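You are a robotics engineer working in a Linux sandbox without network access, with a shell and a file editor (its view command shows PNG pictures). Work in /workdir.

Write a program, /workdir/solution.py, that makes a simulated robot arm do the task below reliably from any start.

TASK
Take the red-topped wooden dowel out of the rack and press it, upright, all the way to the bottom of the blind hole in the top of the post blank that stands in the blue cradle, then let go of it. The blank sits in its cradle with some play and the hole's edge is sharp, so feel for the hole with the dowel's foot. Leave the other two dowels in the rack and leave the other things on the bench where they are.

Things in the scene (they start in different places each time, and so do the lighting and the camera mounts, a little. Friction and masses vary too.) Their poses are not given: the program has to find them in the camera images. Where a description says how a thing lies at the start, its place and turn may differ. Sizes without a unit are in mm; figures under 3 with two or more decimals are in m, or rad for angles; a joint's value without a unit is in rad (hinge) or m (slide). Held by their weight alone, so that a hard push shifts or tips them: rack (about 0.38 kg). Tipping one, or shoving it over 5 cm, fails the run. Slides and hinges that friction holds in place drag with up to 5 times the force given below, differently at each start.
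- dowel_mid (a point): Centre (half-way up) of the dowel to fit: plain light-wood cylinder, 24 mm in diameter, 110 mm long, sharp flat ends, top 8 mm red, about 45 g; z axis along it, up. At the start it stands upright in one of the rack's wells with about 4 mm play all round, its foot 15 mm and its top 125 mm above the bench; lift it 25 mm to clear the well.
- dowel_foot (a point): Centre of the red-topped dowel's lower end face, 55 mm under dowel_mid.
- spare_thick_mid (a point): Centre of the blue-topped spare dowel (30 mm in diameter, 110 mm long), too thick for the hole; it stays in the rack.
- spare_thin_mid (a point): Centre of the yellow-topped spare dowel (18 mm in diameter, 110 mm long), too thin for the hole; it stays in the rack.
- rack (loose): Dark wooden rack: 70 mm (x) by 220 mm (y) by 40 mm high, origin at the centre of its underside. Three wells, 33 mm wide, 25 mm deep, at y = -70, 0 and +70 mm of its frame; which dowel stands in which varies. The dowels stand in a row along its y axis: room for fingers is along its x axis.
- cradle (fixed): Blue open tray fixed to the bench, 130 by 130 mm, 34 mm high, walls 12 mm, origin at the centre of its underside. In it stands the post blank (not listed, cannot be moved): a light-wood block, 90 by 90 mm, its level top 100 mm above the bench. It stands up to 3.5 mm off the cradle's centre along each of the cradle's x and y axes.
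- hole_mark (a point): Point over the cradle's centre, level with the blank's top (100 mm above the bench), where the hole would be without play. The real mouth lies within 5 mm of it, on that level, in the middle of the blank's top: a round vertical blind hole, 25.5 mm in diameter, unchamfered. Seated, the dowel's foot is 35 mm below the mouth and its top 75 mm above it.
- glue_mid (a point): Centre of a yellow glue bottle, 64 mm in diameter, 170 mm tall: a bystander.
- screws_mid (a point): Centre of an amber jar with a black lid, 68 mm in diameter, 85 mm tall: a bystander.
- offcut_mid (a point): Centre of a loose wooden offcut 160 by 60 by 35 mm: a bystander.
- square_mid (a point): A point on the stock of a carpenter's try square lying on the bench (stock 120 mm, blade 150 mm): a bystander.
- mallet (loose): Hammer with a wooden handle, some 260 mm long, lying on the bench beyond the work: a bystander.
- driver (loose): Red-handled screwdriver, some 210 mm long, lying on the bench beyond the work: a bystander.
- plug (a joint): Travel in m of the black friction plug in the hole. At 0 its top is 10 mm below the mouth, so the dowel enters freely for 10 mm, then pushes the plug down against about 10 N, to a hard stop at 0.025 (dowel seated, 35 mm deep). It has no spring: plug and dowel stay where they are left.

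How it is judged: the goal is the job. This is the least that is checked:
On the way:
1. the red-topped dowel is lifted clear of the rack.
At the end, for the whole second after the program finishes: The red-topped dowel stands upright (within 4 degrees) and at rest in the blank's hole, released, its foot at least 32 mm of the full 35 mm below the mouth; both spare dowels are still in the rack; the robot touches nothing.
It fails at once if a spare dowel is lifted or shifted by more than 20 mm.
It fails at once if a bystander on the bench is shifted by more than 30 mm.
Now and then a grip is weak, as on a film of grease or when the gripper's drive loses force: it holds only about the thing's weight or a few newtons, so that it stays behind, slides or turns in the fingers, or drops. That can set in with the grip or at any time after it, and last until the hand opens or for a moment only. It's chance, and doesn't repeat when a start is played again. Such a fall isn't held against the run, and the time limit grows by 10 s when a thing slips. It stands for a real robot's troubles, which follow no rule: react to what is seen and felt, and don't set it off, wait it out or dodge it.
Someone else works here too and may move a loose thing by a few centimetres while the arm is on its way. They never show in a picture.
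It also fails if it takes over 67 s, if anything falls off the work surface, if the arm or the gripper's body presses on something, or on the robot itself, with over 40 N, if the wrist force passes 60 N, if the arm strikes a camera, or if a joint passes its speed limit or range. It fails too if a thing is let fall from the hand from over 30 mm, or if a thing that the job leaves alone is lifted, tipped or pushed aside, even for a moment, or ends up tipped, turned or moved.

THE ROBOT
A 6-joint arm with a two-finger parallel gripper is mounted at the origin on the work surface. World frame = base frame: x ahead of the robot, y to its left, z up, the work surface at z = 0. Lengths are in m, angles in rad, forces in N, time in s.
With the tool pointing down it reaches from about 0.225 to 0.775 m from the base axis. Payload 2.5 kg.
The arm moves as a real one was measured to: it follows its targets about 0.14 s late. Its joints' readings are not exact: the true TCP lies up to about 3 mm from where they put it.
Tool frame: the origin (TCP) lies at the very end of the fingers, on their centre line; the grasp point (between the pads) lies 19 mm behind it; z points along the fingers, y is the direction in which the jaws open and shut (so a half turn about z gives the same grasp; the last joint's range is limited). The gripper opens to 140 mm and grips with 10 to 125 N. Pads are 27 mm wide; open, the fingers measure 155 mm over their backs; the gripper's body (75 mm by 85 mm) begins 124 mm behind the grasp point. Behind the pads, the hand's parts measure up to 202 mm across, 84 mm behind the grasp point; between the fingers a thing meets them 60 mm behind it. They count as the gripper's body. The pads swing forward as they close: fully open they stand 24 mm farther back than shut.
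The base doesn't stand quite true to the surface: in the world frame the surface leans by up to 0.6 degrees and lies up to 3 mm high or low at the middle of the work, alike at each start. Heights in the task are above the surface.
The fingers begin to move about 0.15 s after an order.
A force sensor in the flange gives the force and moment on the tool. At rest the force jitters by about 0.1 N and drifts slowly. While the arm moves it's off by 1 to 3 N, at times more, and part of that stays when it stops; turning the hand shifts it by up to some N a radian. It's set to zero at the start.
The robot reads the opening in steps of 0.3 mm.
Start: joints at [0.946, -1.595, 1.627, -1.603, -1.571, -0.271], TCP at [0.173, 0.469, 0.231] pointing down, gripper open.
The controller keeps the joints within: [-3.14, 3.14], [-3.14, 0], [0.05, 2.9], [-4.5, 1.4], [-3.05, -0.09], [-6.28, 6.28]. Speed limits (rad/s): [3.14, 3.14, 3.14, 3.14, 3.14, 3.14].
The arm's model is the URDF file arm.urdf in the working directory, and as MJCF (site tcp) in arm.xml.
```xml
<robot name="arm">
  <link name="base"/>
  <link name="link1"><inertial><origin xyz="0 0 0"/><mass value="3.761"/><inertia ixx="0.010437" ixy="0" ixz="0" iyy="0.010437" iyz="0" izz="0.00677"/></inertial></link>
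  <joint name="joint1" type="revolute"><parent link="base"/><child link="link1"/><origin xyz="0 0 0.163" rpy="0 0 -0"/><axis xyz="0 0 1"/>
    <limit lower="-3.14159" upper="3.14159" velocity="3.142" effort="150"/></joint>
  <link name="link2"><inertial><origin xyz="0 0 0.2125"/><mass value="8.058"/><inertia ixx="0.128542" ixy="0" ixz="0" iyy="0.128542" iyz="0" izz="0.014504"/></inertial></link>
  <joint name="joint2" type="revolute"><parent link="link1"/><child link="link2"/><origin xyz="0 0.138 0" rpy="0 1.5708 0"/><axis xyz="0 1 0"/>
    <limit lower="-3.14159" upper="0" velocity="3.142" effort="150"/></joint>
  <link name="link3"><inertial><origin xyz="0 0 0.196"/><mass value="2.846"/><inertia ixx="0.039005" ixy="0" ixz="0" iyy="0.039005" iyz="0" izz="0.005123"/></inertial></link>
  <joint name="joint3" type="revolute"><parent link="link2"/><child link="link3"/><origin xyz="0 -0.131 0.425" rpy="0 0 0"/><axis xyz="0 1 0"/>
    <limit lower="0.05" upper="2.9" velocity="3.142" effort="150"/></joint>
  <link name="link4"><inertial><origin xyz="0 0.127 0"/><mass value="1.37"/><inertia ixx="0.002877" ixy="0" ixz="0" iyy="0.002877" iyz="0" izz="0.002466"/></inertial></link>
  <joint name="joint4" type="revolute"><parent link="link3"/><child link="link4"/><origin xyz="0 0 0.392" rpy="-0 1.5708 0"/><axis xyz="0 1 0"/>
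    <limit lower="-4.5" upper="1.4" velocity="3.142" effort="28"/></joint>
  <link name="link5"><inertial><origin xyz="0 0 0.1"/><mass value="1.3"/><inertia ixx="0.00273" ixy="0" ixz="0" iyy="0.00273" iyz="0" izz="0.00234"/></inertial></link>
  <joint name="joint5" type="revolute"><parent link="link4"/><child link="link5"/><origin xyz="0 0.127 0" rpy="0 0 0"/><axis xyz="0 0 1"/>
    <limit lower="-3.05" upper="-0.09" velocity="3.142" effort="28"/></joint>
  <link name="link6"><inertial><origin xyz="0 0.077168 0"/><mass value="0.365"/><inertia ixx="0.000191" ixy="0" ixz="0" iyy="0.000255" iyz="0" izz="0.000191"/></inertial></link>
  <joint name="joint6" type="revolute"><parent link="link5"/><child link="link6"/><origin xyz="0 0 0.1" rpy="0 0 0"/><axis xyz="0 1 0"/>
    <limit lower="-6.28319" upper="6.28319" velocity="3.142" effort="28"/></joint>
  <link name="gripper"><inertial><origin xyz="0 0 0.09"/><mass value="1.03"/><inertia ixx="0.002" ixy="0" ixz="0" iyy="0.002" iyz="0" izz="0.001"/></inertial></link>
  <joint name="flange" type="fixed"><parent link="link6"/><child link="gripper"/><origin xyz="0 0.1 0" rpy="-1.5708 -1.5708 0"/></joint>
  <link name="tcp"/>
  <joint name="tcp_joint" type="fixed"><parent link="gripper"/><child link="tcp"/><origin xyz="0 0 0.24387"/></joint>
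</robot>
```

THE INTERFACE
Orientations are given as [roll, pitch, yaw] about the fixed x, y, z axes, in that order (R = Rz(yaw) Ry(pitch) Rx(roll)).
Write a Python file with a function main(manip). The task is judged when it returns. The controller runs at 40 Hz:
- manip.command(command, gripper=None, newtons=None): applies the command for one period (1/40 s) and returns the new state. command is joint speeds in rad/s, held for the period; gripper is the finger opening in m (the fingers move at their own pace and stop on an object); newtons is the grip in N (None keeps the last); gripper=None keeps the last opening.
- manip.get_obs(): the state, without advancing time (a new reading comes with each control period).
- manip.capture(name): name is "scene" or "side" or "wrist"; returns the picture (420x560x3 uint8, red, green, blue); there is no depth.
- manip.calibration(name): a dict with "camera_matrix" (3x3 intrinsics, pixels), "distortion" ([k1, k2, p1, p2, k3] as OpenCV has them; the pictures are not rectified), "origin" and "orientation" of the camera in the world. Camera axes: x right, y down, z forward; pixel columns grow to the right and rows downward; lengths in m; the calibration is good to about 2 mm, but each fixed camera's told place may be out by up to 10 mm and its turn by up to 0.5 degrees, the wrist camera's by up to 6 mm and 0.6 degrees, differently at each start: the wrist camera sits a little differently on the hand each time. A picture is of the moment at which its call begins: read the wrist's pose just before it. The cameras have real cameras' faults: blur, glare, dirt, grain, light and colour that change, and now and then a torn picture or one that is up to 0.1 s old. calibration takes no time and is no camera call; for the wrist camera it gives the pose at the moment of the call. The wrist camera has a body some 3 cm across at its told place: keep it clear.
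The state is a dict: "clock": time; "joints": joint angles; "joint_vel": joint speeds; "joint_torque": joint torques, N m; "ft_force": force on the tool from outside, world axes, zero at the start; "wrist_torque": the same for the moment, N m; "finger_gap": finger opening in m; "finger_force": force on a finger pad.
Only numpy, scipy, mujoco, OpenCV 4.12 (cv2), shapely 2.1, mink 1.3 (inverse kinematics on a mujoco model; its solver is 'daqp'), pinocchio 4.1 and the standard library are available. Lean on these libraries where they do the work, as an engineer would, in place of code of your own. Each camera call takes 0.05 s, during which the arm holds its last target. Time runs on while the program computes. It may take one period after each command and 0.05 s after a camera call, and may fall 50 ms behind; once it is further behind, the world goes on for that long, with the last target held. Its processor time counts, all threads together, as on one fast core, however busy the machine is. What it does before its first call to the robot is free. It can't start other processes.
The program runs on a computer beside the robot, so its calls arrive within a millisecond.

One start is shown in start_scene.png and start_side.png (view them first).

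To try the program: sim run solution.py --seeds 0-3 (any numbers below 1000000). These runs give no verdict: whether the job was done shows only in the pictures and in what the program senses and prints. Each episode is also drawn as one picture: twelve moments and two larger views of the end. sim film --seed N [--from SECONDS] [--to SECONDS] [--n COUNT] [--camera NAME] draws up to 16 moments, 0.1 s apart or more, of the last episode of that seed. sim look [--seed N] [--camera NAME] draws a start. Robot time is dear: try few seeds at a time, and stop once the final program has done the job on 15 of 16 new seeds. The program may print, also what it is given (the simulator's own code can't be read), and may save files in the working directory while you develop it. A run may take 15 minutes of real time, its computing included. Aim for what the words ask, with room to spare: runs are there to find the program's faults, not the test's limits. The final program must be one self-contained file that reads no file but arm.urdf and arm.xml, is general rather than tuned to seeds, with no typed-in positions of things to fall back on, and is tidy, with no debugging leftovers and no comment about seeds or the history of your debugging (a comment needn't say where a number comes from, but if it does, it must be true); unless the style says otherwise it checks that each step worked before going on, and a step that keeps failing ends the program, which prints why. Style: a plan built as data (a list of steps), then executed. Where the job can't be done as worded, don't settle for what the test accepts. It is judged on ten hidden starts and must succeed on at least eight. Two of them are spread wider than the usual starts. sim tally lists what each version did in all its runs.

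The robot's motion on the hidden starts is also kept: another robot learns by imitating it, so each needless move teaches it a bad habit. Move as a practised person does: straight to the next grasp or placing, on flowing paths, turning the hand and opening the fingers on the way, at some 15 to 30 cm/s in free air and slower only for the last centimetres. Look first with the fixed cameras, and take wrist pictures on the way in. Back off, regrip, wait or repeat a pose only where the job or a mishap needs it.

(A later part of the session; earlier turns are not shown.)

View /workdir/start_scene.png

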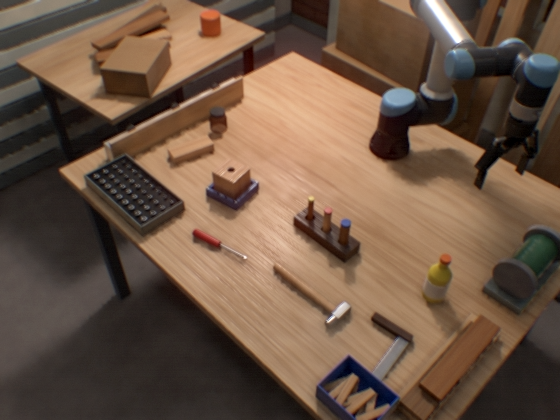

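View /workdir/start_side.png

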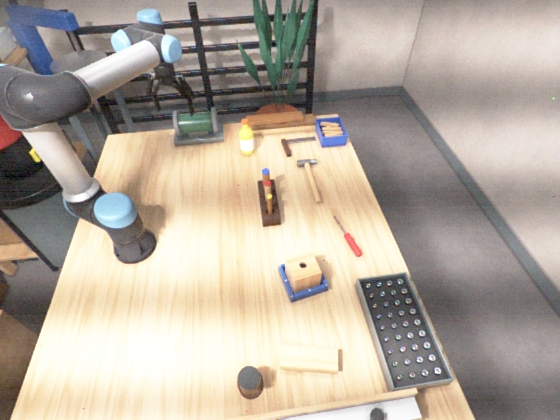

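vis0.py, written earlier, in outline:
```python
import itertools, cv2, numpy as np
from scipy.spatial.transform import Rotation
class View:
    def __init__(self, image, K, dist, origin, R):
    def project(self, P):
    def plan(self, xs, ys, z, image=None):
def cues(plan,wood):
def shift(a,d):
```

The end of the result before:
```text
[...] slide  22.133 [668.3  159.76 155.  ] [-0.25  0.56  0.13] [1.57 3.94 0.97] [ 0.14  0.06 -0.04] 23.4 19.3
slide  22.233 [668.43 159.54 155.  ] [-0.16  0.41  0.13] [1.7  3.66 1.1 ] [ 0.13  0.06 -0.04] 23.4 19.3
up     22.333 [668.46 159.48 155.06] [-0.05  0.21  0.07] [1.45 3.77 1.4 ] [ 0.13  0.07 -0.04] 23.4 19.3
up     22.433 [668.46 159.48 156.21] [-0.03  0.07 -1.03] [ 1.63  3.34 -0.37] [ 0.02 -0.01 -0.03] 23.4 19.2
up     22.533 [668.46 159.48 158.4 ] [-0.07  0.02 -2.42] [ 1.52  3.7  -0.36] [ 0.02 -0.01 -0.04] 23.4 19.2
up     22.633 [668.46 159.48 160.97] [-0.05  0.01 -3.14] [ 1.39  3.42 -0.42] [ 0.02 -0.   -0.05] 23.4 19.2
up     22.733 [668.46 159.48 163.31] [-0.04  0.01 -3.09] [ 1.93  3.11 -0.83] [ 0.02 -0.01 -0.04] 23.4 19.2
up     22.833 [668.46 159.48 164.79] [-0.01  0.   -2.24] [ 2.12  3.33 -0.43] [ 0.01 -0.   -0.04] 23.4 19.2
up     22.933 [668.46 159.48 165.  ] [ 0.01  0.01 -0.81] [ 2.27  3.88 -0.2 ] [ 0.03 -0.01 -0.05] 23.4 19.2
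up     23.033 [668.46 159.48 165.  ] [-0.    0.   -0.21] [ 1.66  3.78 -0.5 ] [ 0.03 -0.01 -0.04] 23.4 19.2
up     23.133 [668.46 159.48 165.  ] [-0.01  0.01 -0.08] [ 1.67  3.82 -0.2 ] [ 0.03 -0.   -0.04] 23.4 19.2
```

```bash
cd /workdir; cat > t4.py <<'E'
import pickle,glob,cv2,numpy as np
rows=[]
for k,f in enumerate(sorted(glob.glob('d/e*.pkl'))):
    log,pics=pickle.load(open(f,'rb'))
    g=lambda a:(255*(a/np.percentile(a,99.5)).clip(0,1)).astype('u1')
    rows.append(np.hstack([cv2.resize(g(pics[i][4][140:310,200:290]),None,fx=4,fy=4,interpolation=cv2.INTER_CUBIC) for i in (17,26,29,31,33)]))
    im=pics[0][4]; rows.append(cv2.resize(g(np.hstack([im[220:350,0:225],im[220:350,300:525]])),None,fx=4,fy=4,interpolation=cv2.INTER_CUBIC))
cv2.imwrite('m1.png',np.vstack(rows[:3])[...,::-1])
E
python t4.py; for s in $(seq 100 123); do f=$(sim look --seed $s --camera wrist | awk '{print $2}'); mv $f L/${s}_wrist.png; done
```

View /workdir/m1.png

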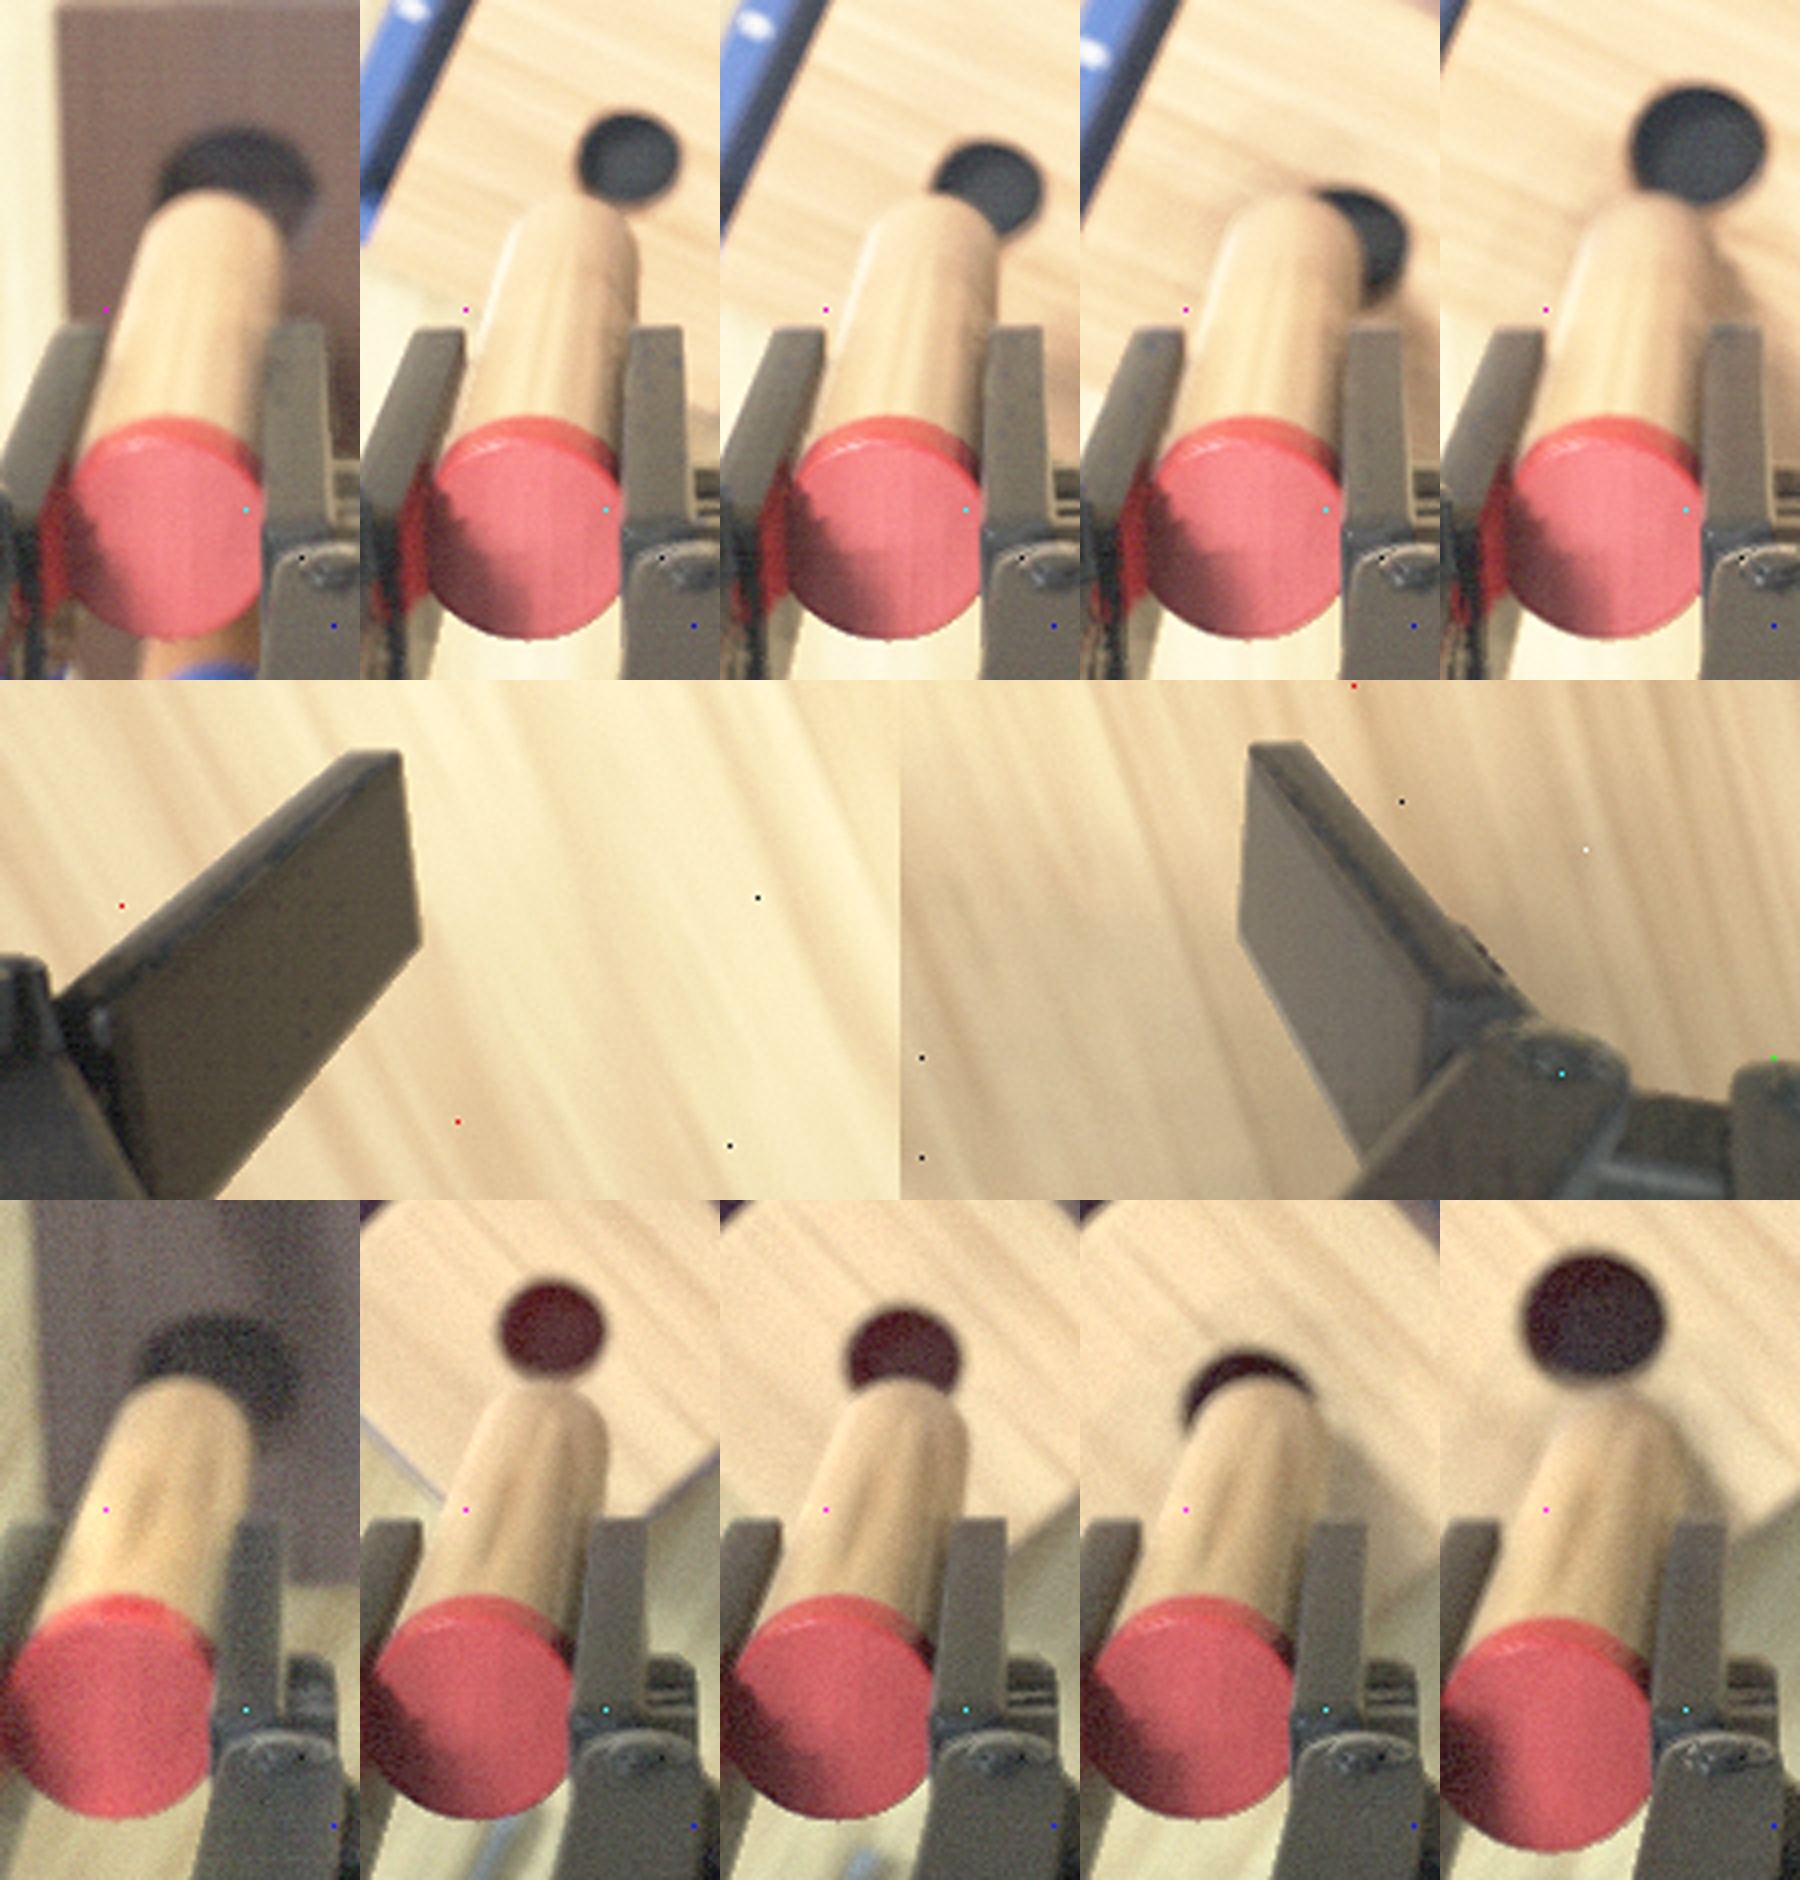

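```bash
cd /workdir; cat > t5.py <<'E'
from vis0 import *
import pickle,glob,time
from scipy.optimize import least_squares
np.set_printoptions(precision=2,suppress=True,linewidth=200)
D=pickle.load(open(sorted(glob.glob('d/s*.pkl'))[0],'rb')); c=D['wrist'][0]
import mujoco
m=mujoco.MjModel.from_xml_path('arm.xml');d=mujoco.MjData(m);d.qpos[:]=D['obs']['joints'];mujoco.mj_kinematics(m,d)
R=d.site_xmat[0].reshape(3,3);p=d.site_xpos[0]
o0=R.T@(c['origin']-p);R0=R.T@Rotation.from_euler('xyz',c['orientation']).as_matrix();K=c['camera_matrix']
def model(g):
    w,t,zt,tilt,h=g; P=[];T=[]
    for s in(-1,1):
        segs=[((w,h+t,zt-.004),(w,h+t,zt-.04),14),((w,h+t*.75,zt),(w,h+t*.3,zt),5),((w*.8,h,zt),(-w*.8,h,zt),14),((-w,h,zt-.004),(-w,h,zt-.04),14)]
        for a,b,n in segs:
            a=np.array(a)*[1,s,1];b=np.array(b)*[1,s,1]
            q=np.linspace(a,b,n); q[:,1]+=s*tilt*(zt-q[:,2]);P.append(q);T.append(np.tile((b-a)/np.linalg.norm(b-a)*(-s)*(-1 if n==14 and a[0]==w and 0 else 1),(n,1)))
    return np.vstack(P),np.vstack(T)
def cam(x): return View(None,K,np.zeros(5),o0+x[:3],Rotation.from_rotvec(x[3:6]).as_matrix()@R0)
def prof(f,uv,n,r):
    s=np.arange(-r,r+.01,.5); q=(uv[:,None]+n[:,None]*s[:,None]).astype('f4')
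    g=np.gradient(cv2.remap(f,q,None,cv2.INTER_CUBIC),axis=1); k=g[:,1:-1].argmax(1)+1; i=np.arange(len(k))
    a,b,c=g[i,k-1],g[i,k],g[i,k+1]
    return s[k]+.5*np.clip(.5*(a-c)/np.minimum(a-2*b+c,-1e-9),-1,1),b
g0=np.array([.0135,.0075,-.024,0,.07])
obs=[];xs=[]
for s in range(100,124):
    im=cv2.imread(f'L/{s}_wrist.png'); f=cv2.GaussianBlur(cv2.medianBlur(im,3).mean(2).astype('f4'),(0,0),.8)
    P,T=model(g0); x=np.zeros(7); uv=cam(x).project(P); t=cam(x).project(P+T*1e-4)-uv; t/=np.linalg.norm(t,axis=1)[:,None]; n=np.c_[-t[:,1],t[:,0]]
    if n[25,0]<0:n=-n
    gx,gy=cv2.Sobel(f,-1,1,0),cv2.Sobel(f,-1,0,1); sc=np.zeros((49,49))
    for (u,v),nn in zip(uv.round().astype(int),n): sc+=gx[v-24:v+25,u-24:u+25]*nn[0]+gy[v-24:v+25,u-24:u+25]*nn[1]
    sh=np.array(np.unravel_index(sc.argmax(),sc.shape))[::-1]-24; uv=uv+sh
    for r in(7,3):
        off,st=prof(f,uv,n,r); e=uv+off[:,None]*n
        res=lambda x:np.r_[((cam(x).project(P)-e)*n).sum(1)+x[6],x[:3]/.003*.3,x[3:6]/.005*.3,x[6]*.3]
        x=least_squares(res,x,loss='soft_l1',f_scale=.4,x_scale=[.001]*3+[.005]*3+[1]).x; uv=cam(x).project(P)
    print(s,sh,x[:3]*1e3,np.degrees(x[3:6]),x[6].round(2),np.abs(res(x)).mean().round(2)); obs.append((e,n));xs.append(x)
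def allres(z):
    P,_=model(z[:5]); return np.concatenate([np.r_[((cam(x).project(P)-e)*n).sum(1)+x[6],x[:3]/.003*.3,x[3:6]/.005*.3,x[6]*.3] for x,(e,n) in zip(z[5:].reshape(-1,7),obs)]+[[(z[4]-.07)*1e4]])
z=least_squares(allres,np.r_[g0,np.ravel(xs)],loss='soft_l1',f_scale=.4,x_scale='jac').x
print(z[:5]*1e3); X=z[5:].reshape(-1,7)*[1e3,1e3,1e3,57.3,57.3,57.3,1]; print(X,X.mean(0),X.std(0)); r=allres(z)[:-1].reshape(24,-1); print(r.mean(0),r.std(0).mean())
E
python t5.py
```

```text
100 [0 4] [ 2.25  0.46 -1.41] [ 0.21  0.14 -0.22] -1.59 0.36
101 [3 2] [-0.23  0.14 -0.53] [0.1  0.6  0.48] -1.57 0.32
102 [  0 -10] [-4.18  0.8  -7.32] [0.12 0.24 0.19] -1.47 0.38
103 [7 1] [-0.26 -3.81 -2.95] [-0.08  0.56 -0.12] -1.71 0.37
104 [-1  3] [ 1.88  2.27 -0.61] [ 0.31 -0.01  0.15] -1.73 0.35
105 [13 -8] [-1.41 -5.36 -0.13] [-0.1  -0.23  0.45] -1.51 0.36
106 [ 2 -6] [-1.57 -1.35  0.2 ] [-0.18  0.04 -0.06] -1.64 0.31
107 [ 5 -4] [-1.49 -3.9  -4.79] [-0.69  0.1   0.3 ] -1.88 0.3
108 [-1  4] [ 1.63  0.59 -5.32] [ 0.13  0.39 -0.18] -1.54 0.44
109 [13 -9] [-3.37 -5.67 -0.63] [ 0.25  0.14 -0.33] -1.48 0.42
110 [2 3] [ 2.13 -0.79  1.33] [-0.1  -0.   -0.01] -1.46 0.36
111 [ 4 -1] [-0.03  0.03 -1.18] [0.14 0.13 0.57] -1.72 0.4
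112 [ 9 -7] [-1.49 -3.9   0.09] [-0.14 -0.15  0.32] -1.4 0.33
113 [  3 -17] [-6.18 -1.53 -1.87] [ 0.11 -0.04 -0.14] -1.9 0.39
114 [ 1 -1] [ 0.77 -0.37 -5.33] [-0.06  0.04  0.13] -1.72 0.31
115 [ -1 -12] [-3.67 -0.85 -7.31] [-0.23 -0.15 -0.11] -1.3 0.47
116 [ -6 -18] [-4.07  2.73 -2.29] [ 0.11 -0.66 -0.36] -1.84 0.37
117 [  1 -10] [-3.35  0.43 -6.76] [ 0.33 -0.05  0.02] -1.44 0.4
118 [-3 -7] [-3.32 -0.45 -4.92] [-0.32  0.61 -0.53] -1.59 0.37
119 [3 9] [ 4.11 -2.98 -0.38] [-0.07  0.4  -0.42] -2.23 0.4
120 [-5 -8] [ 0.04  1.28 -3.44] [-0.29 -0.57 -0.28] -2.4 0.28
121 [ 10 -13] [-4.85 -3.9   0.91] [-0.03  0.03  0.2 ] -1.36 0.38
122 [ 2 -1] [-0.75 -1.96 -4.89] [-0.11  0.34 -0.28] -1.16 0.43
123 [ 1 -2] [-0.5   0.22  0.82] [-0.12  0.06  0.23] -1.44 0.34
[ 13.57   7.89 -21.81   0.35  70.  ]
[[ 2.98  1.    0.96  0.33 -0.03 -0.19 -1.67]
 [ 0.72  0.47  1.8   0.17  0.37  0.5  -1.7 ]
 [-3.55  1.38 -4.98  0.25  0.09  0.24 -1.52]
 [-0.3  -3.61 -0.93 -0.05  0.6  -0.09 -1.77]
 [ 2.83  2.56  1.74  0.37 -0.24  0.16 -1.84]
 [-0.64 -5.13  2.09 -0.05 -0.42  0.46 -1.65]
 [-0.42 -1.05  2.58 -0.12 -0.25 -0.04 -1.78]
 [-0.92 -4.04 -2.64 -0.73 -0.02  0.29 -1.98]
 [ 2.52  0.53 -2.99  0.11  0.18 -0.2  -1.61]
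 [-2.9  -5.18  1.6   0.36  0.04 -0.3  -1.54]
 [ 2.75 -0.45  3.59 -0.03 -0.14  0.   -1.55]
 [ 0.54  0.3   1.09  0.2   0.01  0.59 -1.77]
 [-0.64 -3.67  2.37 -0.1  -0.36  0.33 -1.52]
 [-5.23 -1.5   0.36  0.11 -0.28 -0.14 -2.05]
 [ 1.07 -0.   -3.18  0.01 -0.01  0.16 -1.77]
 [-3.1  -0.61 -5.12 -0.18 -0.28 -0.1  -1.41]
 [-3.    3.01  0.02  0.17 -0.93 -0.35 -2.02]
 [-2.2   0.7  -4.44  0.39 -0.34  0.03 -1.62]
 [-2.47  0.31 -2.51 -0.15  0.4  -0.48 -1.68]
 [ 5.   -2.77  1.98 -0.03  0.19 -0.41 -2.29]
 [ 1.39  1.62 -0.94 -0.22 -0.91 -0.26 -2.52]
 [-4.18 -3.71  3.1   0.01 -0.12  0.2  -1.47]
 [-0.15 -1.82 -2.67 -0.08  0.21 -0.28 -1.24]
 [ 0.32  0.62  3.13 -0.04 -0.14  0.25 -1.56]] [-0.4  -0.88 -0.17  0.03 -0.1   0.01 -1.73] [2.53 2.32 2.7  0.24 0.35 0.29 0.28]
[ 0.32  0.13  0.11  0.24  0.3   0.1   0.14  0.25 -0.26 -0.15 -0.03 -0.    0.36 -0.04  0.04 -0.02  0.03  0.05 -0.03 -0.26 -0.03 -0.   -0.02  0.05  0.05 -0.01  0.02  0.01 -0.01  0.05  0.05  0.05  0.07
 -0.11 -0.08 -0.08 -0.06 -0.07 -0.04  0.02  0.03  0.01 -0.02 -0.    0.12  0.13  0.11  0.18  0.22 -0.07  0.    0.01 -0.03  0.29  0.05  0.05 -0.23 -0.08  0.05  0.27  0.05  0.01 -0.01 -0.02  0.01 -0.
  0.02  0.14  0.03  0.01 -0.01  0.   -0.04 -0.03 -0.04 -0.   -0.02 -0.03 -0.02 -0.04  0.06  0.05  0.07  0.02  0.11  0.04  0.05 -0.01  0.01  0.02  0.    0.13  0.06  0.11 -0.04 -0.09 -0.02  0.03 -0.1
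  0.02 -0.52] 0.36584418471377
```

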